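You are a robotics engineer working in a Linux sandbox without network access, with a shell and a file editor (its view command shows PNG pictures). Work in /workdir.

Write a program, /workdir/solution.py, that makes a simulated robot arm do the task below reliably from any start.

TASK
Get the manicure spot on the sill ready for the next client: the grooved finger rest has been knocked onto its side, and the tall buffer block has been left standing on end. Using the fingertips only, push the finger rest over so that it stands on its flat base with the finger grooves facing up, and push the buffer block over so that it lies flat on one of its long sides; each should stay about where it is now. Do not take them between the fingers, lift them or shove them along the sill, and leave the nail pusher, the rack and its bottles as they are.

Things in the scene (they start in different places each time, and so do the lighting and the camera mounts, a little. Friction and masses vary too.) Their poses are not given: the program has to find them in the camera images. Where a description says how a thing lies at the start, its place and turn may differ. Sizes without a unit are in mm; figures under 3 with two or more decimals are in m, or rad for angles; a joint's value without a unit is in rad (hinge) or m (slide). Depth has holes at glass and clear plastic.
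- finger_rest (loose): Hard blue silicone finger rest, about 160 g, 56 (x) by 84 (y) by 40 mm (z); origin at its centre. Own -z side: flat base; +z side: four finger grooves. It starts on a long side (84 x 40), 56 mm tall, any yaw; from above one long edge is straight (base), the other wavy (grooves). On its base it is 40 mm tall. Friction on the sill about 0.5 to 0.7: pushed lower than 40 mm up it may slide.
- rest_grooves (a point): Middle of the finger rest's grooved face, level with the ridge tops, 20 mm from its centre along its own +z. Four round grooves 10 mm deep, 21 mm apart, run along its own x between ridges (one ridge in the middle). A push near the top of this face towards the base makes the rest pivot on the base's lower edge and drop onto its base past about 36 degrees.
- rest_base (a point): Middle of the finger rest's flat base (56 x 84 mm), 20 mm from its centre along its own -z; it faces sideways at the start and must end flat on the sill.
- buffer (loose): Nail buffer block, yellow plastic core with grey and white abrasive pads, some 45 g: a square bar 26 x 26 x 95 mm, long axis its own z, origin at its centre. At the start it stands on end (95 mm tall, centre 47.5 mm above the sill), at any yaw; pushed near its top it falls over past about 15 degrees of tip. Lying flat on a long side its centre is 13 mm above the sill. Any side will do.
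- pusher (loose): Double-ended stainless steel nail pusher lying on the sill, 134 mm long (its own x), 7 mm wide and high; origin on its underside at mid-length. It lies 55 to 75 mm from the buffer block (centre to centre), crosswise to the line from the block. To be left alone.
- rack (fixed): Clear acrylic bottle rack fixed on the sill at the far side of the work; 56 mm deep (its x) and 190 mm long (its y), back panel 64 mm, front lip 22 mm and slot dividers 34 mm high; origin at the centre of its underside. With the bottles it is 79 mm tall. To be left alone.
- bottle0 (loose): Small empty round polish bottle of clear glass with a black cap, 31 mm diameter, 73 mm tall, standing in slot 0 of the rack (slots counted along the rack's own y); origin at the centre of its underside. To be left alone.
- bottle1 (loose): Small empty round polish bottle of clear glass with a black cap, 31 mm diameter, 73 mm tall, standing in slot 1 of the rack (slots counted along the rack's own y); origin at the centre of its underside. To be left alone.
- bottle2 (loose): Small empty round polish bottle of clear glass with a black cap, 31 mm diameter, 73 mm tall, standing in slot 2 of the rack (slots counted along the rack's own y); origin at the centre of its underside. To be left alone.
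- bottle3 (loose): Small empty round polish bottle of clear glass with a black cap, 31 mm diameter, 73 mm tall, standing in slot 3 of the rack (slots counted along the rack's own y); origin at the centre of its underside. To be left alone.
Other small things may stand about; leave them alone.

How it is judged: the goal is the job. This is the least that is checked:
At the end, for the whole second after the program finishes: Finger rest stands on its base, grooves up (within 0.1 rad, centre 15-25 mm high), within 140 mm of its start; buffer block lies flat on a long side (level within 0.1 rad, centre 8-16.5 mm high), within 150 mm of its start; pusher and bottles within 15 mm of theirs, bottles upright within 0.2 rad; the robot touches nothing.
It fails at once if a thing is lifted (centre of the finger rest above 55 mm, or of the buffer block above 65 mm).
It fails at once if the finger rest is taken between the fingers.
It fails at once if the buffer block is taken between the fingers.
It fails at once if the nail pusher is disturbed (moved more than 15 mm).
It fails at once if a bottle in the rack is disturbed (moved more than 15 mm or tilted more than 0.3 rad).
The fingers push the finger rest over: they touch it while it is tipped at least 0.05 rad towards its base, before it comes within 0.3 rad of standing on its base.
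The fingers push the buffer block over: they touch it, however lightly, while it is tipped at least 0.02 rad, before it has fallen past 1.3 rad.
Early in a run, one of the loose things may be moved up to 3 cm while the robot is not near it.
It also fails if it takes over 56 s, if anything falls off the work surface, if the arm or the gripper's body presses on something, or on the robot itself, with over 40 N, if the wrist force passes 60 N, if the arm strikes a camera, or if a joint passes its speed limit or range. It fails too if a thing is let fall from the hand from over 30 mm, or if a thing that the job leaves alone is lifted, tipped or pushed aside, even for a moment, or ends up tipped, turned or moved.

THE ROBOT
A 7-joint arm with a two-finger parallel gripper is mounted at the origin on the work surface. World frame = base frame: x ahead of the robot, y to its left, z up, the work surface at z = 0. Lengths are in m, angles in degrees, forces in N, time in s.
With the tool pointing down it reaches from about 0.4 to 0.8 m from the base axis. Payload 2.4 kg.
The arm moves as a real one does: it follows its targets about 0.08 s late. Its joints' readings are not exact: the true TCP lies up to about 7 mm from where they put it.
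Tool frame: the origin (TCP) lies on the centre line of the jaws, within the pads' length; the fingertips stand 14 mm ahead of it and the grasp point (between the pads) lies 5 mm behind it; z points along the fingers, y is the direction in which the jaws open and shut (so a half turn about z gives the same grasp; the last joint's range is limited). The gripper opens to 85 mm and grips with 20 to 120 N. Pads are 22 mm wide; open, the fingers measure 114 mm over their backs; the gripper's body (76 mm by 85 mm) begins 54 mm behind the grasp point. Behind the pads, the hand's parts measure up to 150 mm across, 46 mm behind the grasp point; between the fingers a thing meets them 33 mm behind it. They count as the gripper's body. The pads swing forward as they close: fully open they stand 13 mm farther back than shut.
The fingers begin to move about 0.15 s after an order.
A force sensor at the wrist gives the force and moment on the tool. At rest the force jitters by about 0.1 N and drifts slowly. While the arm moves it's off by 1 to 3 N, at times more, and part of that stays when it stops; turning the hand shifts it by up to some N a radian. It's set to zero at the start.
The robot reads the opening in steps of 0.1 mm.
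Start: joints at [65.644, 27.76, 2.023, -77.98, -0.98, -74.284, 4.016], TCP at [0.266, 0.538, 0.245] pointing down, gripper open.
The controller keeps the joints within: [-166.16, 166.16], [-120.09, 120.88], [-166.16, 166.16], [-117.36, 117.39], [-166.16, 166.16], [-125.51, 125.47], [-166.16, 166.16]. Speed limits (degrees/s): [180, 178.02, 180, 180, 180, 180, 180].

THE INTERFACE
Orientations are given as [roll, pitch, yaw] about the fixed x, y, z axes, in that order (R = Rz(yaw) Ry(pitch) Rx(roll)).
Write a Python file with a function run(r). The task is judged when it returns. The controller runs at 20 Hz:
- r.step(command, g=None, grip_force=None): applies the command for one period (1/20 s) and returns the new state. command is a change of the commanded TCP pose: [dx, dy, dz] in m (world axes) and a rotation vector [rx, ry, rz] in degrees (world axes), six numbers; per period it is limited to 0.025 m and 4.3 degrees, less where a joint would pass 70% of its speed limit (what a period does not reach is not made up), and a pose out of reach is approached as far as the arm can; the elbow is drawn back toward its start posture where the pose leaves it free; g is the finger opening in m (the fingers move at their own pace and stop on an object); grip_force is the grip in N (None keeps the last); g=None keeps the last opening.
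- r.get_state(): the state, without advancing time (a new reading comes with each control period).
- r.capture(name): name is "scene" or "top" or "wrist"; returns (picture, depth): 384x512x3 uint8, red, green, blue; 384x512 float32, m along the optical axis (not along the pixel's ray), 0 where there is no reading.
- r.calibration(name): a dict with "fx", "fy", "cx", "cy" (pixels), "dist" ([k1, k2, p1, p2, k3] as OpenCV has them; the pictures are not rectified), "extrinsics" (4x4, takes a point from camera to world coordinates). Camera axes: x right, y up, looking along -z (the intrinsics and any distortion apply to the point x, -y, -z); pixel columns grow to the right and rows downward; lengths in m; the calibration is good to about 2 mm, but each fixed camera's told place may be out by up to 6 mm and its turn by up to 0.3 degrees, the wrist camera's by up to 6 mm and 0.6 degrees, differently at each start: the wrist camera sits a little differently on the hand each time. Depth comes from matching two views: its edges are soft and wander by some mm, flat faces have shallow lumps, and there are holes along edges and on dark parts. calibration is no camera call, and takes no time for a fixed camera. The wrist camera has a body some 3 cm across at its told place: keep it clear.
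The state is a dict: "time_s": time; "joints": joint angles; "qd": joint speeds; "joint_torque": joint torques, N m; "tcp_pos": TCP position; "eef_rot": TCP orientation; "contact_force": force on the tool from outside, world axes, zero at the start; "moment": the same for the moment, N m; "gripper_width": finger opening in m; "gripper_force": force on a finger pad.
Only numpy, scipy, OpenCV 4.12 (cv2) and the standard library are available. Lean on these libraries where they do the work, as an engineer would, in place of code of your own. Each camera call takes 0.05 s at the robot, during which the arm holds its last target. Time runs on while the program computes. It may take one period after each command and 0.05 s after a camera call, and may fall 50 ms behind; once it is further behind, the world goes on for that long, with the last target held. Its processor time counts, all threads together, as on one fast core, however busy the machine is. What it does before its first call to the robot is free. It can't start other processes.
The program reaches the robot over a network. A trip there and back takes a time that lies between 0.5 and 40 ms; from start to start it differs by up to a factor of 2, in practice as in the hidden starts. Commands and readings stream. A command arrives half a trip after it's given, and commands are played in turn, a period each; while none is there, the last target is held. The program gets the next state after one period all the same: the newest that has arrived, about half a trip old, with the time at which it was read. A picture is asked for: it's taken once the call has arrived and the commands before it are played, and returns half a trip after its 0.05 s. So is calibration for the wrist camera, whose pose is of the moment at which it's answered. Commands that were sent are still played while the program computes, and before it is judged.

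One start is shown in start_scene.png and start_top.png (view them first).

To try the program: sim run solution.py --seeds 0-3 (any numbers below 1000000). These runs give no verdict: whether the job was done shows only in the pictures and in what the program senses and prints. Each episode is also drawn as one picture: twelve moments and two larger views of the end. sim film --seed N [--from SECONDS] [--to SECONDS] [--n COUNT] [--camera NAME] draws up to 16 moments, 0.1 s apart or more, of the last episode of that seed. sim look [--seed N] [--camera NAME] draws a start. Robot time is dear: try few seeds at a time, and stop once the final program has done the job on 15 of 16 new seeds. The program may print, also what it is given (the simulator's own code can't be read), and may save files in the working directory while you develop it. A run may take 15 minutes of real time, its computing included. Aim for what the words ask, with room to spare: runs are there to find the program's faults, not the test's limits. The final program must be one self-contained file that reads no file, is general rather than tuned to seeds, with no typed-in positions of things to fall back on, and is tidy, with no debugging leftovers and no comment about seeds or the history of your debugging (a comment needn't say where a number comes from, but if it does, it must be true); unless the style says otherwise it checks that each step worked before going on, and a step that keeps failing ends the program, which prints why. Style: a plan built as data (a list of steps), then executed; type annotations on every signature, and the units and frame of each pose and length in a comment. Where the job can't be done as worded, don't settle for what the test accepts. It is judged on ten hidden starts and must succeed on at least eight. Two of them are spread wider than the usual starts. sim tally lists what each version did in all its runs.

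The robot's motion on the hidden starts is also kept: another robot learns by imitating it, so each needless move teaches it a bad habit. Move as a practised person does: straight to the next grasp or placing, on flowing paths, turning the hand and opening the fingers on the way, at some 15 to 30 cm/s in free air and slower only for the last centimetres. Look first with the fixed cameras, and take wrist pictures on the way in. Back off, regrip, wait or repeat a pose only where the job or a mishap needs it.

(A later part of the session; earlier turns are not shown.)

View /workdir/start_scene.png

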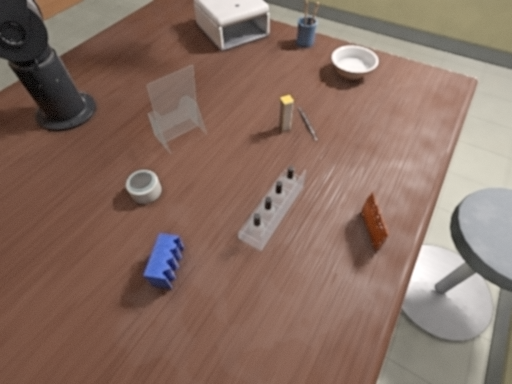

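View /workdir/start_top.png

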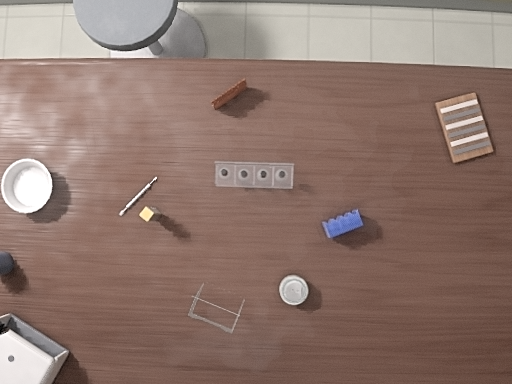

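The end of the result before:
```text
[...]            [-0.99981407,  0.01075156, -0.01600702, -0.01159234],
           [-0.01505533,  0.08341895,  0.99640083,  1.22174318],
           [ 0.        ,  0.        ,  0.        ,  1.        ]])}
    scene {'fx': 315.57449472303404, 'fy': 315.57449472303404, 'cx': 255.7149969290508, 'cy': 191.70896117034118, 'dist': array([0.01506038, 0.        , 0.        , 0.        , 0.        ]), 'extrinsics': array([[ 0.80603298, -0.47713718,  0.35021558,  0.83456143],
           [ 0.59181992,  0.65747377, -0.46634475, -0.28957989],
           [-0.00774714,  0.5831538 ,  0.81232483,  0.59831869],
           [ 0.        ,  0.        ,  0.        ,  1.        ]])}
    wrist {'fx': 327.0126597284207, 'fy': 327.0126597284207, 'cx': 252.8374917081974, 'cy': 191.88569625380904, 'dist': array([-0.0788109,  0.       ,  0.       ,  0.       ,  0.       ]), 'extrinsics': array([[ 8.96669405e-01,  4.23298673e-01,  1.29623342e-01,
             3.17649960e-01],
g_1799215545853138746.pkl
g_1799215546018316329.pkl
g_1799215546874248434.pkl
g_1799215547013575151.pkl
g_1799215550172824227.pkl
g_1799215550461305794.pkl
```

```bash
cd /workdir; cat > viz.py <<'E'
import pickle,glob,cv2,numpy as np
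def cloud(depth,cal):
    v,u=np.mgrid[:384,:512]
    K=np.array([[cal['fx'],0,cal['cx']],[0,cal['fy'],cal['cy']],[0,0,1]])
    n=cv2.undistortPoints(np.stack([u,v],-1).reshape(-1,1,2).astype(np.float32),K,np.array(cal['dist'])).reshape(384,512,2)
    p=np.stack([n[...,0]*depth,-n[...,1]*depth,-depth],-1)
    E=cal['extrinsics']; return p@E[:3,:3].T+E[:3,3]
def hm(P,d,lo=-.01,hi=.11):
    h=cv2.applyColorMap((np.clip((P[...,2]-lo)/(hi-lo),0,1)*255).astype(np.uint8),cv2.COLORMAP_TURBO); h[d==0]=0; return h
if __name__=='__main__':
  fs=sorted(glob.glob('data/g_*'))
  d=pickle.load(open(fs[2],'rb')); rows=[]
  for n in('top','scene','wrist'):
    (im,de),c=d[n];P=cloud(de,c)
    rows.append(np.hstack([im[...,::-1],hm(P,de)]))
  cv2.imwrite('m.png',cv2.resize(np.vstack(rows),None,fx=1.5,fy=1.5,interpolation=0))
  for f in fs:
    d=pickle.load(open(f,'rb'))
    for n in('top','scene','wrist'):
      (im,de),c=d[n];P=cloud(de,c)
      m=(abs(P[...,2])<.02)&(de>0)&(P[...,0]<.8)&(P[...,0]>.25)&(abs(P[...,1])<.7)
      A=np.c_[P[m][:,:2]-[.55,0],np.ones(m.sum())];s=np.linalg.lstsq(A,P[m][:,2],rcond=None)[0]
      print(n,s.round(4),np.std(A@s-P[m][:,2]).round(4),end=' | ')
    print()
E
python3 viz.py
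```

View /workdir/m.png

```text
top [ 0.0009 -0.0029  0.002 ] 0.0035 | scene [ 0.0012 -0.0009 -0.0009] 0.0021 | wrist [-0.0107 -0.0015 -0.0003] 0.0022 | 
top [ 0.0004  0.0001 -0.0031] 0.0037 | scene [-0.0028  0.0014  0.0026] 0.0017 | wrist [-0.0079 -0.0021 -0.0061] 0.0025 | 
top [0.0006 0.0049 0.0003] 0.0033 | scene [ 0.0013  0.0038 -0.0029] 0.0023 | wrist [-0.0077 -0.0019  0.0002] 0.0023 | 
top [0.004  0.0005 0.0038] 0.003 | scene [ 0.0001  0.0058 -0.0011] 0.0018 | wrist [-0.0003 -0.0028 -0.0011] 0.0024 | 
top [ 0.0022  0.001  -0.0048] 0.0038 | scene [-0.0024 -0.0008  0.0011] 0.002 | wrist [-0.0052 -0.0007 -0.0051] 0.0022 | 
top [ 0.0021 -0.0038  0.0032] 0.0032 | scene [0.0023 0.0005 0.0033] 0.0017 | wrist [-0.0105 -0.003   0.0029] 0.0021 |
```

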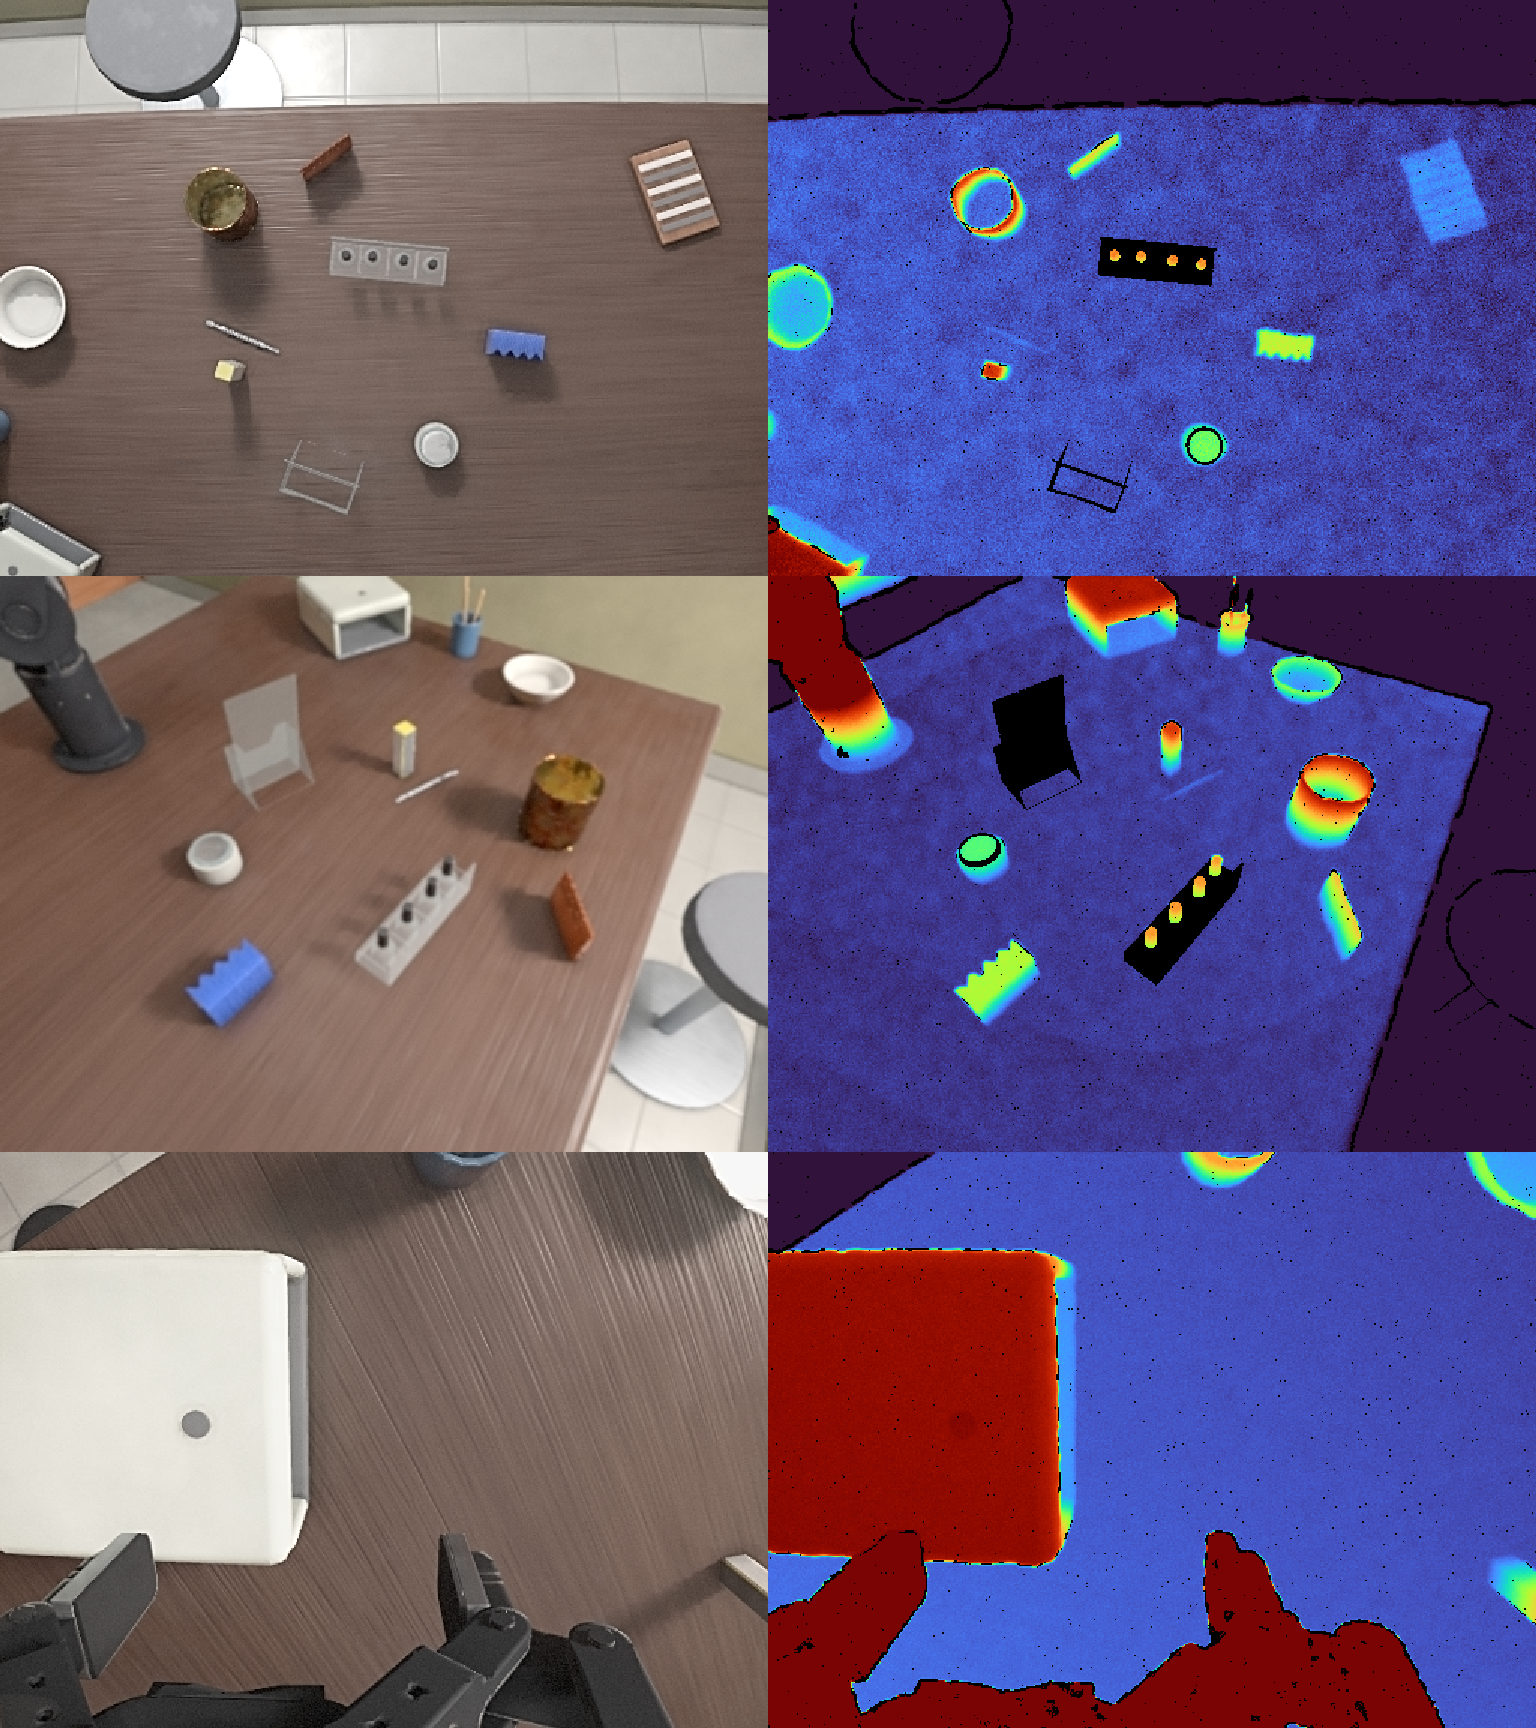

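```bash
cd /workdir; cat > v2.py <<'E'
from viz import *
rows=[];POS=[]
for f in sorted(glob.glob('data/g_*')):
    d=pickle.load(open(f,'rb'));row=[]
    for n in('top','scene'):
        (im,de),c=d[n];P=cloud(de,c);h=cv2.cvtColor(im,cv2.COLOR_RGB2HSV)
        ws=(P[...,0]>.35)&(P[...,0]<.7)&(abs(P[...,1])<.35)&(de>0)
        for nm,m in(('blue',(h[...,0]>105)&(h[...,0]<125)&(h[...,1]>90)&(P[...,2]>.04)),('yel',(h[...,0]>18)&(h[...,0]<35)&(h[...,1]>60)&(h[...,2]>170)&(P[...,2]>.08))):
            k,l,s,ce=cv2.connectedComponentsWithStats((m&ws).astype(np.uint8));i=1+s[1:,4].argmax();u,v=ce[i].astype(int)
            print(n,nm,s[i,4],np.median(P[l==i],0).round(4),np.percentile(h[l==i],[5,50,95],axis=0).T.astype(int).tolist())
            sl=np.s_[v-28:v+28,u-28:u+28]
            row+=[cv2.resize(x[sl],(196,196),interpolation=0) for x in(im[...,::-1],hm(P,de))]
    rows.append(np.hstack(row))
cv2.imwrite('m.png',np.vstack(rows))
E
python3 v2.py
```

View /workdir/m.png

```text
top blue 449 [ 0.4946 -0.1831  0.0577] [[112, 113, 115], [97, 122, 140], [142, 169, 193]]
top yel 82 [0.5334 0.2002 0.0959] [[19, 21, 21], [64, 78, 90], [216, 248, 255]]
scene blue 758 [ 0.4994 -0.1831  0.0544] [[112, 113, 116], [101, 129, 157], [80, 171, 186]]
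scene yel 64 [0.5313 0.2025 0.0921] [[19, 21, 21], [100, 110, 123], [184, 245, 254]]
top blue 406 [0.5571 0.1803 0.0513] [[112, 112, 114], [97, 120, 138], [115, 186, 207]]
top yel 77 [ 0.5329 -0.214   0.091 ] [[20, 22, 22], [63, 81, 92], [216, 219, 231]]
scene blue 103 [0.5757 0.1546 0.0571] [[114, 115, 121], [91, 95, 112], [72, 139, 198]]
scene yel 183 [ 0.5361 -0.2147  0.0972] [[20, 22, 22], [85, 121, 136], [185, 217, 221]]
top blue 452 [ 0.5397 -0.214   0.0536] [[112, 112, 114], [98, 124, 135], [136, 187, 202]]
top yel 64 [0.5068 0.2454 0.0946] [[25, 26, 27], [64, 76, 84], [229, 232, 239]]
scene blue 1015 [ 0.5491 -0.2284  0.0518] [[111, 111, 114], [111, 145, 152], [189, 225, 240]]
scene yel 79 [0.5123 0.2349 0.0912] [[21, 25, 26], [69, 103, 123], [183, 247, 255]]
top blue 427 [0.5256 0.1863 0.0582] [[114, 114, 115], [95, 116, 130], [129, 194, 217]]
top yel 81 [ 0.5874 -0.1752  0.0982] [[20, 22, 22], [64, 79, 92], [220, 230, 240]]
scene blue 60 [0.5345 0.1503 0.047 ] [[114, 115, 117], [103, 143, 159], [77, 88, 136]]
scene yel 172 [ 0.5808 -0.175   0.0926] [[21, 22, 23], [99, 122, 140], [188, 228, 231]]
top blue 446 [ 0.5357 -0.2174  0.0496] [[113, 113, 115], [98, 127, 136], [184, 201, 215]]
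top yel 70 [0.5868 0.2267 0.0886] [[21, 23, 25], [62, 76, 86], [236, 255, 255]]
scene blue 977 [ 0.545  -0.2254  0.0568] [[112, 113, 115], [107, 132, 154], [123, 211, 225]]
scene yel 73 [0.5856 0.2206 0.094 ] [[19, 22, 24], [92, 113, 129], [180, 255, 255]]
top blue 414 [0.5147 0.2144 0.0575] [[113, 114, 115], [95, 117, 124], [150, 168, 179]]
top yel 79 [ 0.6253 -0.2237  0.0976] [[21, 23, 23], [61, 76, 87], [218, 223, 233]]
scene blue 302 [0.5244 0.2129 0.058 ] [[115, 115, 121], [92, 105, 118], [69, 157, 170]]
scene yel 231 [ 0.629  -0.2195  0.0979] [[21, 23, 23], [93, 116, 133], [184, 216, 220]]
```

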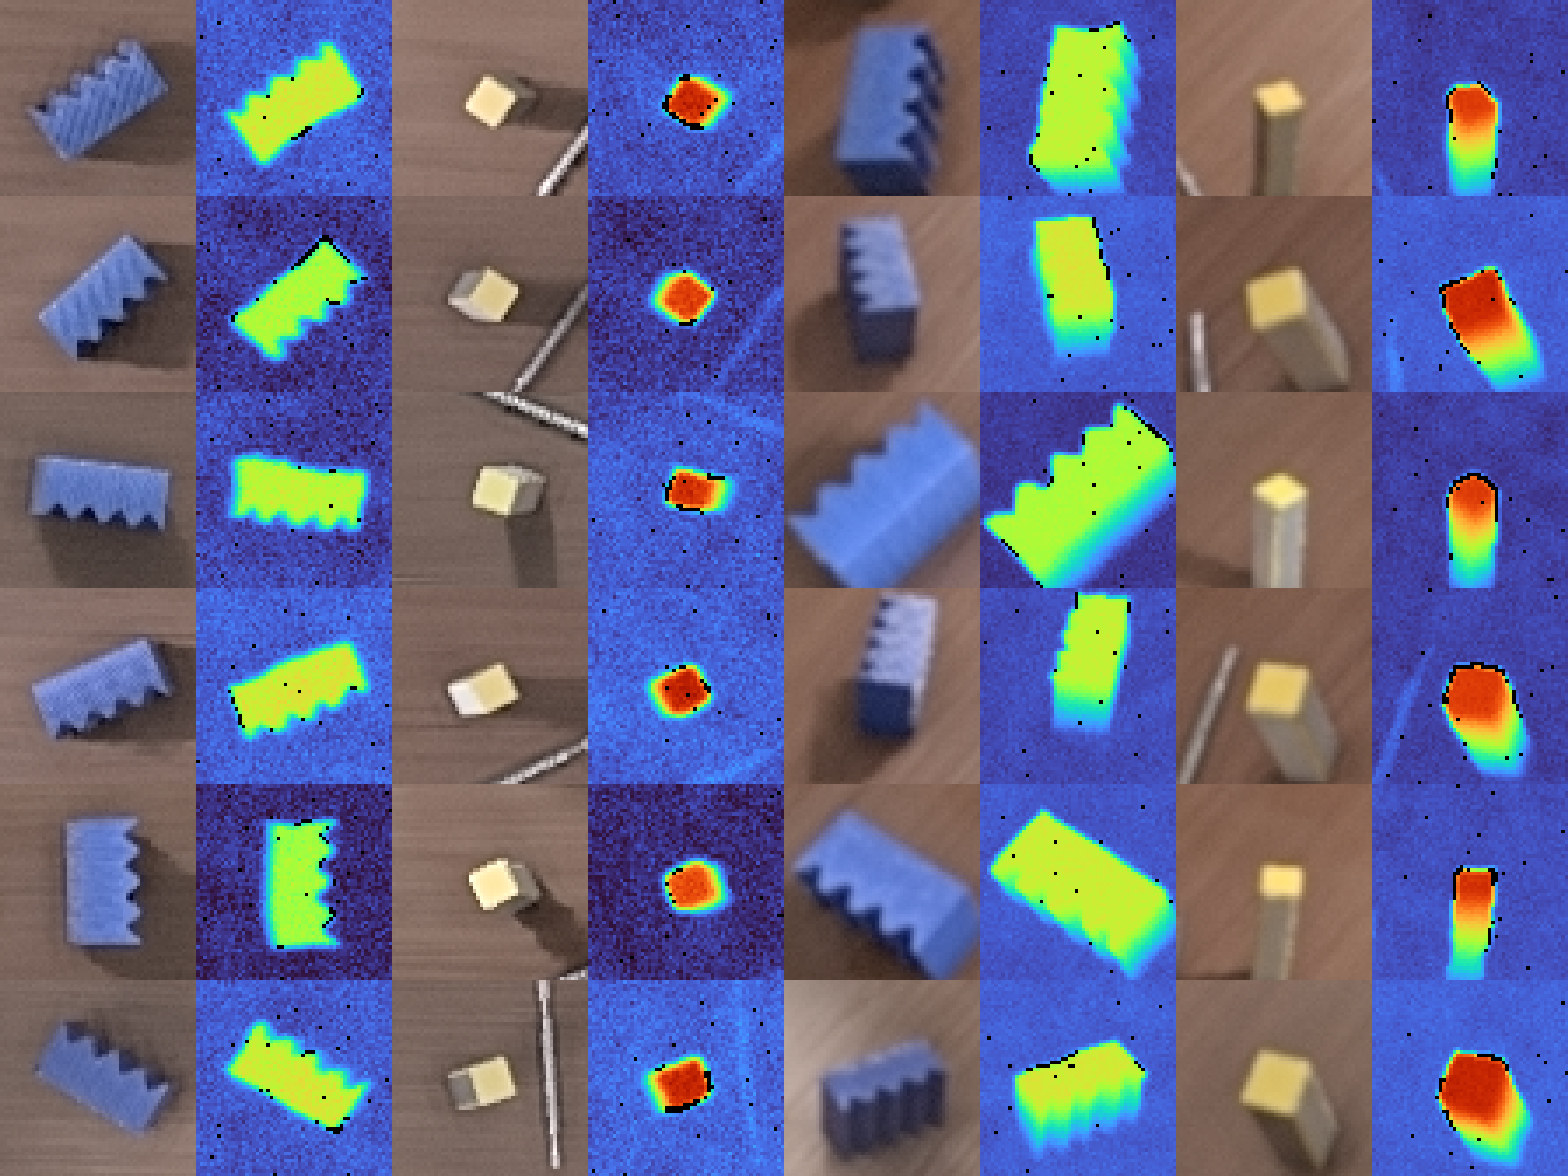

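```bash
cd /workdir; cat > exp.py <<'E'
import pickle, time, numpy as np, cv2
def cloud(depth,cal):
    v,u=np.mgrid[:384,:512]
    K=np.array([[cal['fx'],0,cal['cx']],[0,cal['fy'],cal['cy']],[0,0,1]])
    n=cv2.undistortPoints(np.stack([u,v],-1).reshape(-1,1,2).astype(np.float32),K,np.array(cal['dist'])).reshape(384,512,2)
    p=np.stack([n[...,0]*depth,-n[...,1]*depth,-depth],-1)
    E=cal['extrinsics']; return p@E[:3,:3].T+E[:3,3]
def run(r):
    d={'state':r.get_state()}
    for n in ('top','scene','wrist'):
        d[n]=(r.capture(n),r.calibration(n))
    (im,de),c=d['top'];P=cloud(de,c);I=im.astype(int)
    ws=(P[...,0]>.35)&(P[...,0]<.66)&(abs(P[...,1])<.35)&(de>0)
    b=P[ws&(I[...,2]-I[...,0]>25)&(P[...,2]>.04)][:,:2]; y=P[ws&(I[...,1]-I[...,2]>35)&(P[...,2]>.08)][:,:2]
    ax=np.linalg.eigh(np.cov(b.T))[1][:,1]; yb=np.degrees(np.arctan2(ax[1],ax[0]))
    T=sorted([(np.median(b,0),yb,.056,.052),(np.median(y,0),20,.095,.045)],key=lambda t:-t[0][1])
    cur=d['state']['tcp_pos'].copy(); yaw=d['state']['eef_rot'][2]; d['looks']=[]
    def go(p,yw,n,ease=True):
        nonlocal cur,yaw
        t=np.linspace(0,1,n+1); s=np.diff(t*t*(3-2*t) if ease else t)
        for k in s: st=r.step([*((p-cur)*k),0,0,(yw-yaw)*k],g=0.,grip_force=20)
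        cur,yaw=p,yw; return st
    sg=1
    for c,yw,top,off in T:
        yw=yaw+(yw-yaw+90)%180-90; a=np.radians(yw); p=c+sg*off*np.array([np.sin(a),-np.cos(a)]); sg=-sg
        go(np.r_[p,.2],yw,46)
        z=top+.05+.014
        s0=go(np.r_[p,z],yw,int((.2-z)/.004),False); pic=r.capture('wrist'); s1=r.get_state(); cal=r.calibration('wrist')
        s2=go(cur,yw,8); pic2=r.capture('wrist'); cal2=r.calibration('wrist')
        d['looks'].append(dict(s0=s0,s1=s1,s2=s2,pic=pic,cal=cal,pic2=pic2,cal2=cal2,cmd=cur.copy(),c=c,top=top))
        print([(s['time_s'],(s['tcp_pos']-cur).round(4)) for s in(s0,s1,s2)],s2['gripper_width'],s2['eef_rot'],yaw)
        if sg<0: go(np.r_[p,.2],yw,12)
    pickle.dump(d,open('data/e_%d.pkl'%time.time_ns(),'wb'))
E
sim run exp.py --seeds 7-10
cat > v3.py <<'E'
from viz import *
rows=[]
for f in sorted(glob.glob('data/e_*')):
    d=pickle.load(open(f,'rb'));row=[]
    for L in d['looks']:
        im,de=L['pic2'];row+=[im[...,::-1],hm(cloud(de,L['cal2']),de,-.01,.2)]
    rows.append(np.hstack(row))
cv2.imwrite('m.png',np.vstack(rows))
E
python3 v3.py
```

View /workdir/m.png

```text
seed 7: ran (9.17 s)
  peaks (forces smoothed over 0.04 s; joint_speed as a share of its limit): {'wrist_N': 0.8, 'joint_speed': 0.15}
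  printed:
    [(2.9583, array([0.0001, 0.0007, 0.0064])), (3.0083, array([-0.    ,  0.0006,  0.0024])), (3.4167, array([0.0003, 0.0004, 0.0007]))] 0.0 [1.79995785e+02 2.90945049e-02 2.00001989e+01] 20.0
    [(7.3667, array([0.0002, 0.0003, 0.0062])), (7.4167, array([0.0001, 0.0004, 0.0024])), (7.825, array([0.0003, 0.0003, 0.0007]))] 0.0 [ 1.79998649e+02  2.41133427e-02 -5.64358617e-01] -0.5658918295730757
seed 8: ran (9.24 s, 0.06 s of it while the program computed)
  peaks (forces smoothed over 0.04 s; joint_speed as a share of its limit): {'wrist_N': 1.13, 'joint_speed': 0.14}
  printed:
    [(3.5167, array([0.0002, 0.0003, 0.0062])), (3.575, array([-0.    ,  0.0002,  0.0019])), (3.975, array([0.0002, 0.0003, 0.0007]))] 0.0 [1.79997872e+02 2.87709363e-02 2.84626051e+01] 28.461846516560485
    [(7.425, array([0.0003, 0.0006, 0.0063])), (7.4833, array([0.    , 0.0006, 0.0019])), (7.8833, array([0.0004, 0.0003, 0.0008]))] 0.0 [1.79999283e+02 1.36759853e-02 2.00033776e+01] 20.0
seed 9: ran (9.22 s, 0.06 s of it while the program computed)
  peaks (forces smoothed over 0.04 s; joint_speed as a share of its limit): {'wrist_N': 0.79, 'joint_speed': 0.17}
  printed:
    [(3.0167, array([0.0001, 0.0007, 0.0064])), (3.0667, array([-0.    ,  0.0006,  0.0024])), (3.4667, array([0.0002, 0.0003, 0.0006]))] 0.0 [1.79997592e+02 3.27481662e-02 1.99992982e+01] 20.0
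    [(7.425, array([0.0002, 0.0003, 0.0062])), (7.475, array([0.0001, 0.0003, 0.0024])), (7.875, array([0.0004, 0.0003, 0.0007]))] 0.0 [-1.79997301e+02  1.71153793e-02  2.17649108e+01] 21.765517640508904
seed 10: ran (9.25 s, 0.07 s of it while the program computed)
  peaks (forces smoothed over 0.04 s; joint_speed as a share of its limit): {'wrist_N': 1.41, 'joint_speed': 0.73}
  printed:
    [(3.5333, array([0.0002, 0.0003, 0.0062])), (3.5833, array([0.0001, 0.0003, 0.0024])), (3.9833, array([-0.0004,  0.0001,  0.0001]))] 0.0 [-1.79911829e+02 -4.66379883e-02  1.40603838e+02] 140.6033668645515
    [(7.4417, array([0.0009, 0.0213, 0.0046])), (7.4917, array([0.0009, 0.0215, 0.0005])), (7.8917, array([ 0.0006,  0.0216, -0.0024]))] 0.0 [ 179.84415957   -0.42607259 -162.86021788] 200.0
seed 7 drawn, picture: /workdir/pics/film_10_7.png
seed 8 drawn, picture: /workdir/pics/film_10_8.png
seed 9 drawn, picture: /workdir/pics/film_10_9.png
seed 10 drawn, picture: /workdir/pics/film_10_10.png
4 run
```

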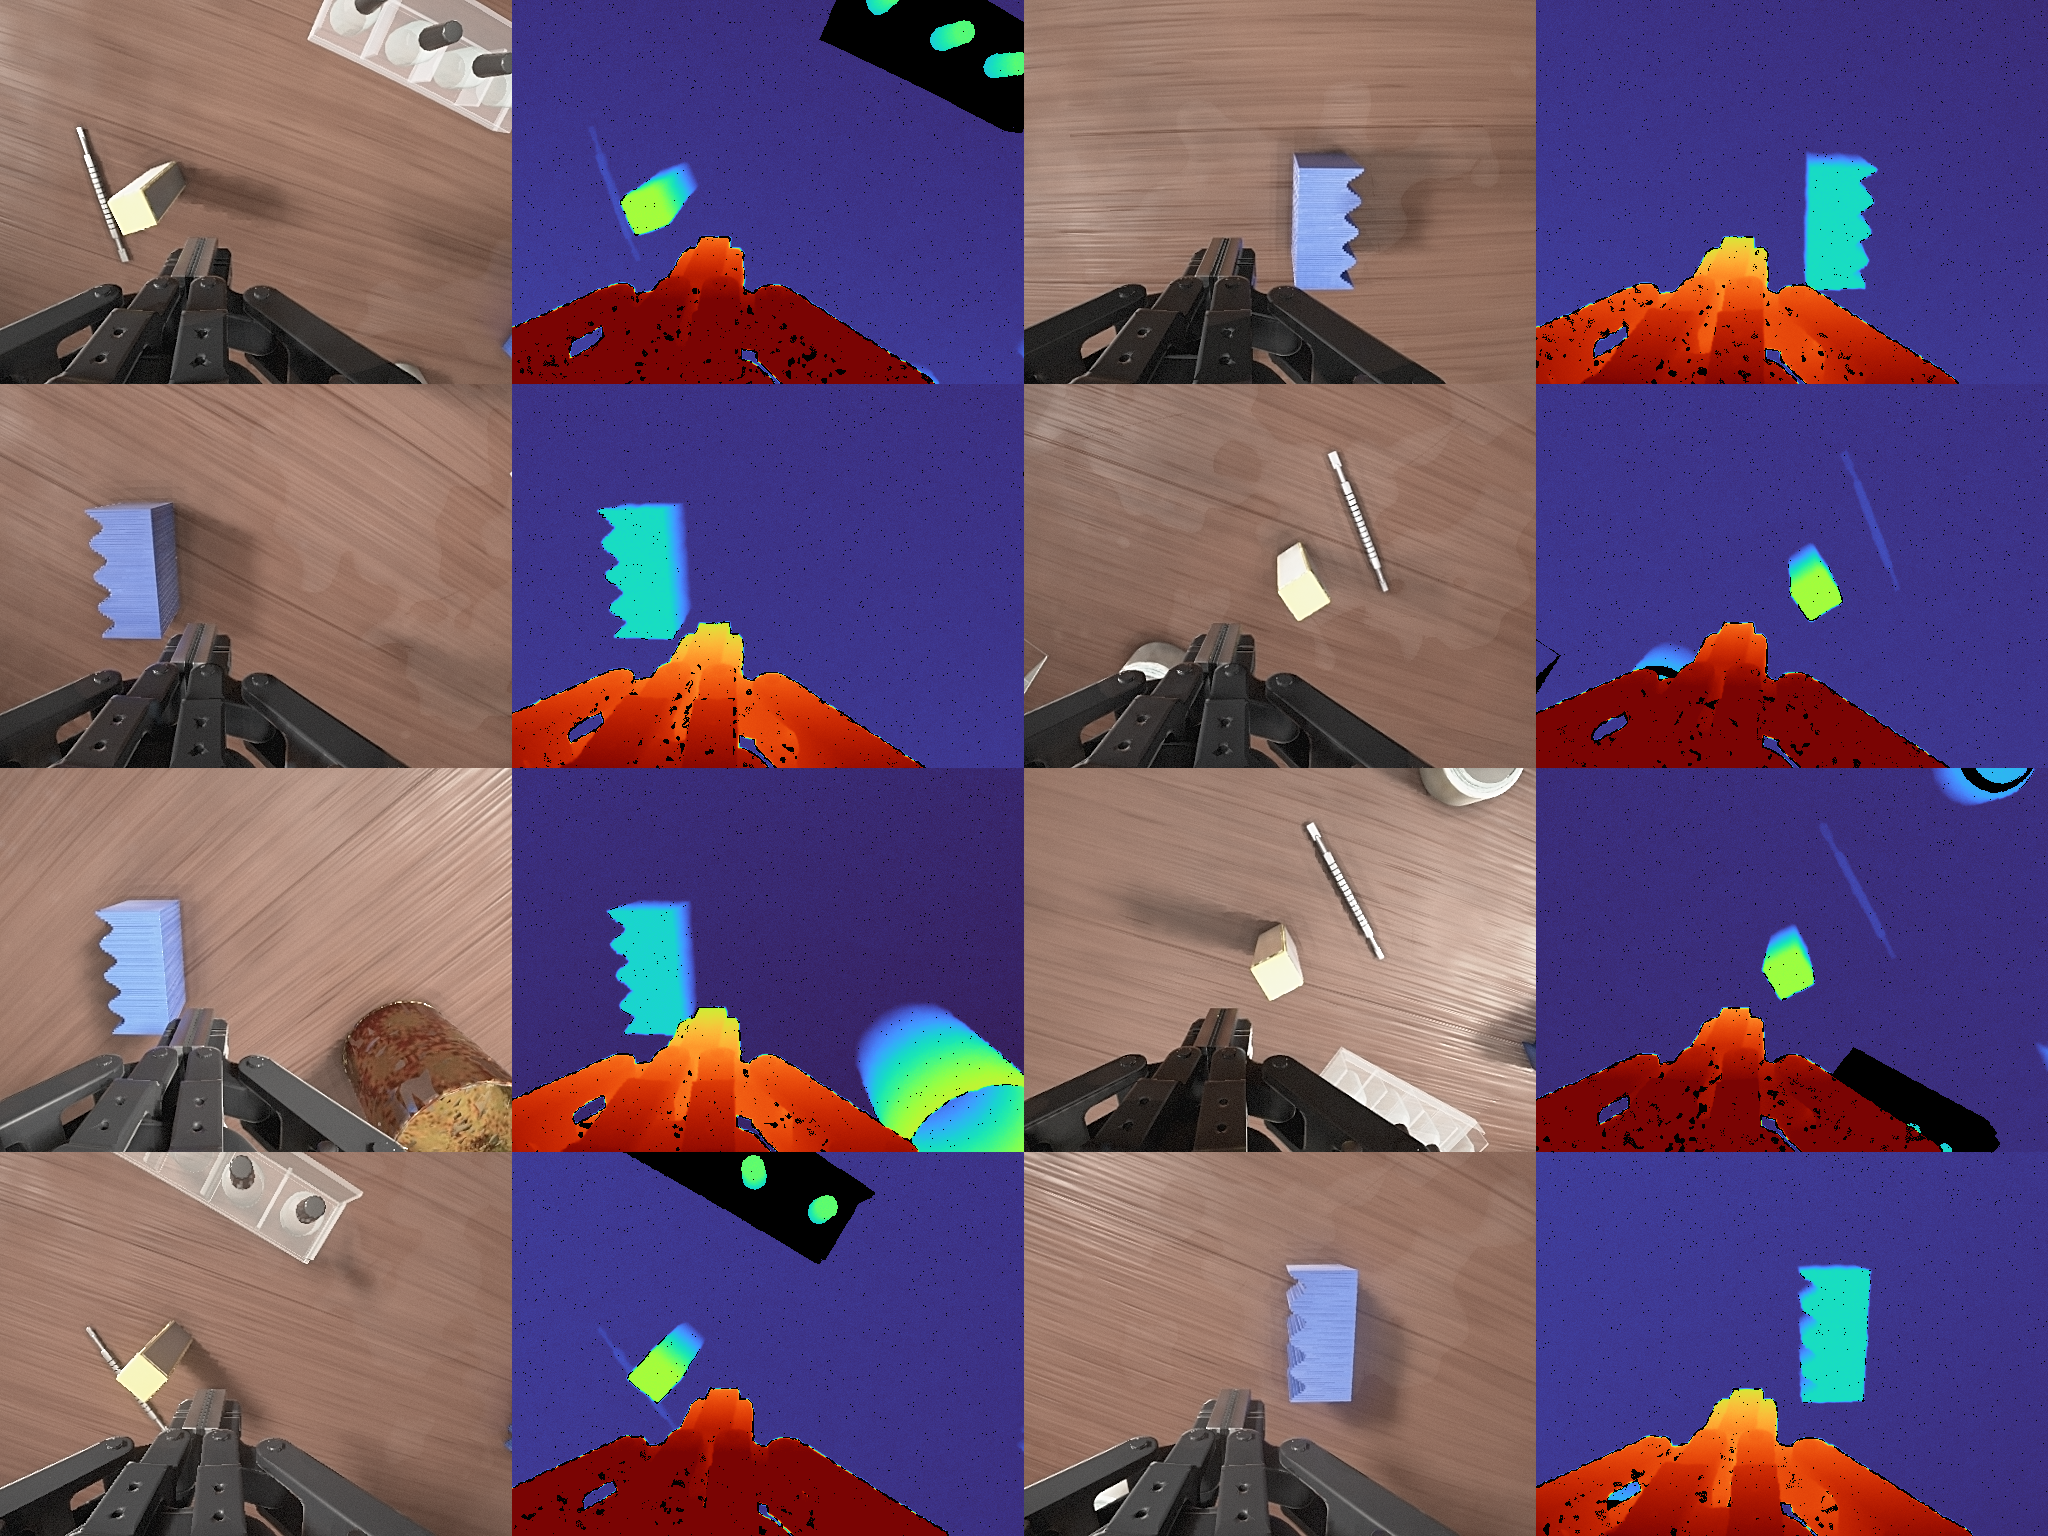

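```bash
cd /workdir; cat > v4.py <<'E'
from viz import *
from scipy.spatial.transform import Rotation as R
import matplotlib
E
cat > v4.py <<'E'
from viz import *
from scipy.spatial.transform import Rotation as R
rows=[]
def plane(P,de):
    m=(abs(P[...,2])<.015)&(de>0)
    Q=P[m];c=Q[:,:2].mean(0)
    for _ in range(3):
        A=np.c_[Q[:,:2]-c,np.ones(len(Q))];s=np.linalg.lstsq(A,Q[:,2],rcond=None)[0];Q=Q[abs(A@s-Q[:,2])<.003]
    return s,P[...,2]-(P[...,:2]-c)@s[:2]-s[2]
for f in sorted(glob.glob('data/e_*')):
    d=pickle.load(open(f,'rb'));row=[]
    for L in d['looks']:
        im,de=L['pic2'];P=cloud(de,L['cal2']);s=L['s2']
        Rt=R.from_euler('xyz',s['eef_rot'],degrees=True).as_matrix()
        T=(P-s['tcp_pos'])@Rt
        m=(de>0)&(T[...,2]<.03)&(T[...,2]>-.035)&(abs(T[...,1])<.04)
        Q=T[m]*1000
        pl,H=plane(P,de); pl1,_=plane(cloud(L['pic'][1],L['cal2']),L['pic'][1])
        top=np.median(H[(abs(H-L['top'])<.006)&(np.linalg.norm(P[...,:2]-L['c'],axis=-1)<.04)])
        print('cam',((L['cal2']['extrinsics'][:3,3]-s['tcp_pos'])@Rt).round(4),'plane',pl.round(4),'top',top.round(4),'moving pic dz',(pl[2]-pl1[2]+s['tcp_pos'][2]-L['cmd'][2]).round(4),'s0,s1',[(L[k]['tcp_pos'][2]-L['cmd'][2]).round(4) for k in('s0','s1')])
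        k=Q[(Q[:,2]>-2)&(Q[:,2]<8)&(abs(Q[:,1])<6)]
        print('   face x',np.median(k[:,0]).round(1), 'zmax',np.percentile(Q[(abs(Q[:,1])<6)&(abs(Q[:,0]-np.median(k[:,0]))<2.5),2],[95,99]).round(1))
        for ax in(1,0):
            c=np.zeros((300,300,3),np.uint8);c[:,150]=80;c[200]=80
            for q in Q: cv2.circle(c,(int(150+5*q[ax]),int(200+5*q[2])),1,(255,255,255),-1)
            row.append(c)
    row.append(cv2.resize(im[215:290,165:240,::-1],(300,300),interpolation=0))
    rows.append(np.hstack(row))
cv2.imwrite('m.png',np.vstack(rows))
E
python3 v4.py
```

View /workdir/m.png

```text
cam [ 0.074   0.0215 -0.1288] plane [-0.012   0.0001 -0.    ] top 0.0949 moving pic dz 0.0064 s0,s1 [np.float64(0.0064), np.float64(0.0024)]
   face x 10.6 zmax [4.8 7.9]
cam [ 0.074   0.0215 -0.1288] plane [-0.0098  0.0049 -0.0002] top 0.056 moving pic dz 0.0062 s0,s1 [np.float64(0.0062), np.float64(0.0024)]
   face x 10.6 zmax [4.7 8.5]
cam [ 0.074   0.0215 -0.1288] plane [-0.006  -0.0018 -0.0001] top 0.0559 moving pic dz 0.0063 s0,s1 [np.float64(0.0062), np.float64(0.0019)]
   face x 9.6 zmax [4.6 7.7]
cam [ 0.074   0.0214 -0.1288] plane [-0.0039  0.0007  0.0001] top 0.0949 moving pic dz 0.0056 s0,s1 [np.float64(0.0063), np.float64(0.0019)]
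   face x 9.5 zmax [4.5 8.1]
cam [ 0.074   0.0216 -0.1289] plane [-0.009  -0.0004 -0.0034] top 0.0559 moving pic dz 0.0063 s0,s1 [np.float64(0.0062), np.float64(0.0024)]
   face x 7.1 zmax [ 7.6 11.1]
cam [ 0.0741  0.0215 -0.1287] plane [-0.0007  0.0011 -0.0018] top 0.0947 moving pic dz 0.0045 s0,s1 [np.float64(0.0046), np.float64(0.0005)]
   face x 7.1 zmax [ 7.7 11.4]
cam [ 0.074   0.0215 -0.1288] plane [-0.0001  0.005   0.0004] top 0.0949 moving pic dz 0.0064 s0,s1 [np.float64(0.0064), np.float64(0.0024)]
   face x 11.1 zmax [3.7 6.6]
cam [ 0.0741  0.0215 -0.1289] plane [0.0028 0.0073 0.0006] top 0.0559 moving pic dz 0.0063 s0,s1 [np.float64(0.0062), np.float64(0.0024)]
   face x 11.1 zmax [3.6 7.5]
```

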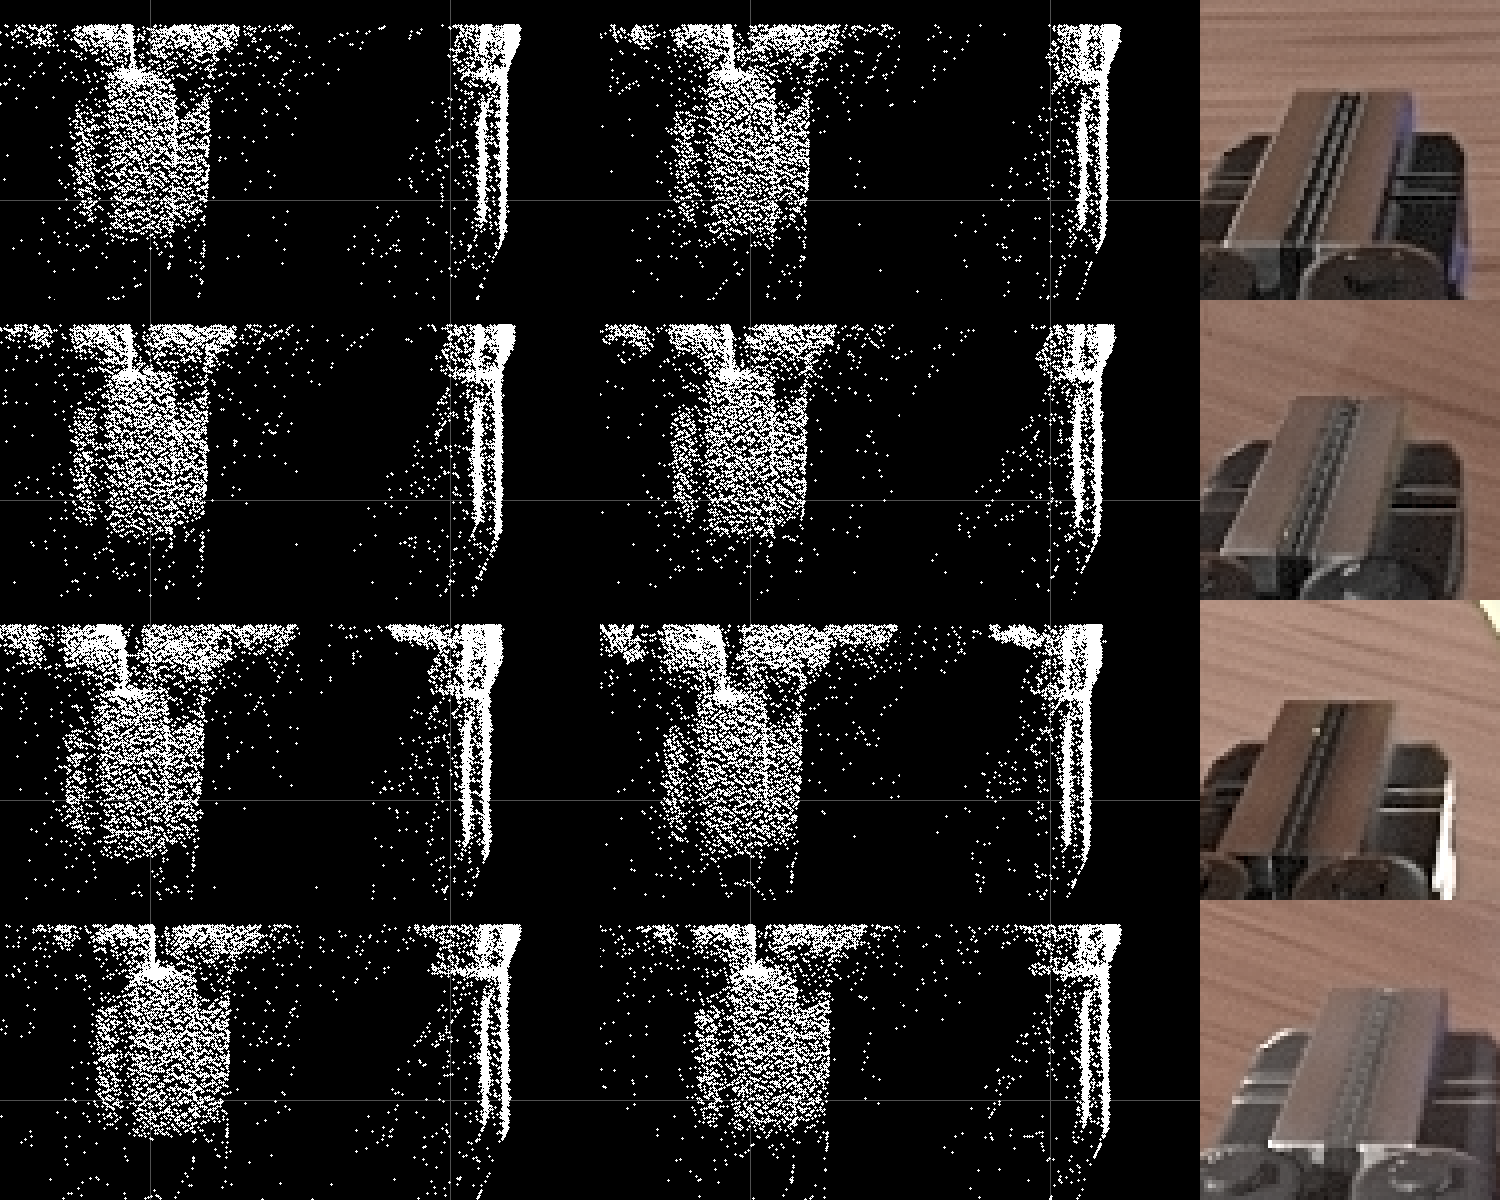

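```bash
cd /workdir; cat > v5.py <<'E'
from viz import *
from scipy.spatial.transform import Rotation as R
for f in sorted(glob.glob('data/e_*')):
    d=pickle.load(open(f,'rb'))
    for L in d['looks']:
      for key in('pic2',):
        im,de=L[key];c=L['cal2'];P=cloud(de,c);s=L['s2']
        Rt=R.from_euler('xyz',s['eef_rot'],degrees=True).as_matrix()
        T=(P-s['tcp_pos'])@Rt; o=(c['extrinsics'][:3,3]-s['tcp_pos'])@Rt
        ray=(cloud(np.ones_like(de),c)-s['tcp_pos'])@Rt-o
        m=(de>0)&(T[...,2]<.004)&(T[...,2]>-.012)&(abs(T[...,1])<.025)&(abs(T[...,0]-.008)<.014)
        fx=np.percentile(T[m][:,0],75)
        face=(de>0)&(abs(T[...,0]-fx)<.0015)&(T[...,2]>-.012)&(T[...,2]<.025)&(abs(T[...,1])<.025)
        Q=T[face]; y=np.percentile(Q[:,1],[5,95]); 
        vv,uu=np.nonzero(face); v0=vv.min(); u0=int(uu[vv<v0+3].mean())
        prof=im[v0-8:v0+6,u0-9:u0+10].astype(float).mean((1,2))
        zs=[(o+ray[v,u0]*(fx-o[0])/ray[v,u0,0])[2] for v in range(v0-8,v0+6)]
        print('x %.1f y %.1f w %.1f'%(fx*1e3,y.mean()*1e3,np.ptp(y)*1e3),np.percentile(Q[:,2],[90,95,98]).round(4))
        print('   ',' '.join('%.1f:%d/%d'%(z*1e3,p,de[v,u0]*1e3) for z,p,v in zip(zs,prof,range(v0-8,v0+6))))
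        k=(de>0)&(abs(T[...,0]-fx+.0045)<.0012)&(abs(T[...,1]-y.mean())<.02)&(T[...,1]-y.mean()>.008)
        print('    link',[ (z,round(1e3*(np.percentile(T[kk][:,1],97)-y.mean()),1)) for z in range(-24,14,4) if (kk:=k&(abs(T[...,2]*1e3-z)<2)).sum()>4])
E
python3 v5.py | sed 's/np.float64//g'
```

```text
x 10.7 y -1.6 w 11.8 [0.0054 0.0065 0.0079]
    16.6:112/312 15.4:112/313 14.2:112/311 13.0:110/313 11.9:110/313 10.8:109/311 9.6:109/0 8.5:103/0 7.5:104/157 6.4:103/148 5.3:105/147 4.3:103/145 3.3:101/145 2.3:104/144
    link [(-24, (14.2)), (-20, (13.2)), (-16, (13.2)), (-12, (13.0)), (-8, (12.8)), (-4, (12.9)), (0, (12.6)), (4, (12.1))]
x 10.7 y -1.6 w 11.9 [0.0057 0.0067 0.0085]
    16.6:116/269 15.4:122/270 14.2:124/270 13.0:122/270 11.9:127/269 10.8:131/266 9.6:131/235 8.6:115/0 7.5:81/154 6.4:68/147 5.3:76/147 4.3:74/146 3.3:74/145 2.3:76/143
    link [(-24, (14.7)), (-20, (13.3)), (-16, (13.2)), (-12, (13.0)), (-8, (12.8)), (-4, (12.7)), (0, (12.6)), (4, (12.1))]
x 9.6 y -1.9 w 12.0 [0.0052 0.0064 0.0077]
    17.7:89/271 16.5:92/269 15.3:92/271 14.2:92/270 13.0:93/271 11.9:95/272 10.8:96/271 9.7:100/258 8.6:94/0 7.5:90/169 6.5:90/148 5.4:92/148 4.4:89/146 3.4:93/144
    link [(-24, (14.1)), (-20, (13.1)), (-16, (12.9)), (-12, (13.0)), (-8, (12.9)), (-4, (13.0)), (0, (12.5)), (4, (11.9))]
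x 9.6 y -2.0 w 12.0 [0.0052 0.0064 0.0076]
    16.5:106/312 15.3:105/312 14.1:106/312 13.0:104/315 11.8:106/314 10.7:109/312 9.6:113/0 8.5:91/0 7.5:83/150 6.4:86/148 5.4:87/148 4.3:84/146 3.3:89/145 2.3:88/143
    link [(-24, (14.4)), (-20, (13.1)), (-16, (12.8)), (-12, (12.8)), (-8, (13.0)), (-4, (13.0)), (0, (12.6)), (4, (11.8))]
x 7.3 y -3.3 w 12.1 [0.0081 0.0096 0.0108]
    20.2:129/274 19.0:129/275 17.8:131/0 16.6:131/275 15.5:133/274 14.3:136/267 13.2:139/0 12.1:126/164 11.0:111/154 9.9:108/151 8.9:110/151 7.8:111/150 6.8:111/149 5.8:108/148
    link [(-24, (18.1)), (-20, (14.3)), (-16, (13.9)), (-12, (13.4)), (-8, (12.8)), (-4, (12.7)), (0, (12.6)), (4, (12.3)), (8, (11.8))]
x 7.4 y -3.5 w 12.1 [0.008  0.0096 0.0109]
    20.5:141/311 19.3:144/313 18.1:143/312 17.0:143/312 15.8:142/313 14.7:145/311 13.5:154/0 12.4:91/0 11.3:63/158 10.2:65/153 9.2:65/152 8.1:68/149 7.1:68/150 6.1:65/148
    link [(-24, (18.9)), (-20, (14.6)), (-16, (13.7)), (-12, (13.6)), (-8, (13.2)), (-4, (13.0)), (0, (12.7)), (4, (12.4)), (8, (11.8))]
x 11.0 y 2.7 w 11.8 [0.0046 0.0059 0.0067]
    15.8:88/311 14.6:90/312 13.4:90/312 12.2:89/312 11.1:86/314 10.0:85/304 8.9:81/0 7.8:117/160 6.7:117/147 5.6:107/148 4.6:109/146 3.6:106/144 2.5:105/143 1.5:110/144
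    link [(-24, (13.6)), (-20, (12.8)), (-16, (12.6)), (-12, (12.8)), (-8, (13.0)), (-4, (12.8)), (0, (12.2)), (4, (11.8))]
x 11.1 y 2.8 w 11.6 [0.0041 0.0056 0.0072]
    15.8:126/268 14.6:125/270 13.4:125/269 12.3:124/270 11.1:126/271 10.0:128/270 8.9:126/237 7.8:119/162 6.7:108/147 5.7:104/145 4.6:106/146 3.6:106/144 2.6:105/143 1.5:106/142
    link [(-24, (13.2)), (-20, (12.7)), (-16, (12.8)), (-12, (12.7)), (-8, (12.9)), (-4, (12.8)), (0, (12.5)), (4, (11.8))]
```

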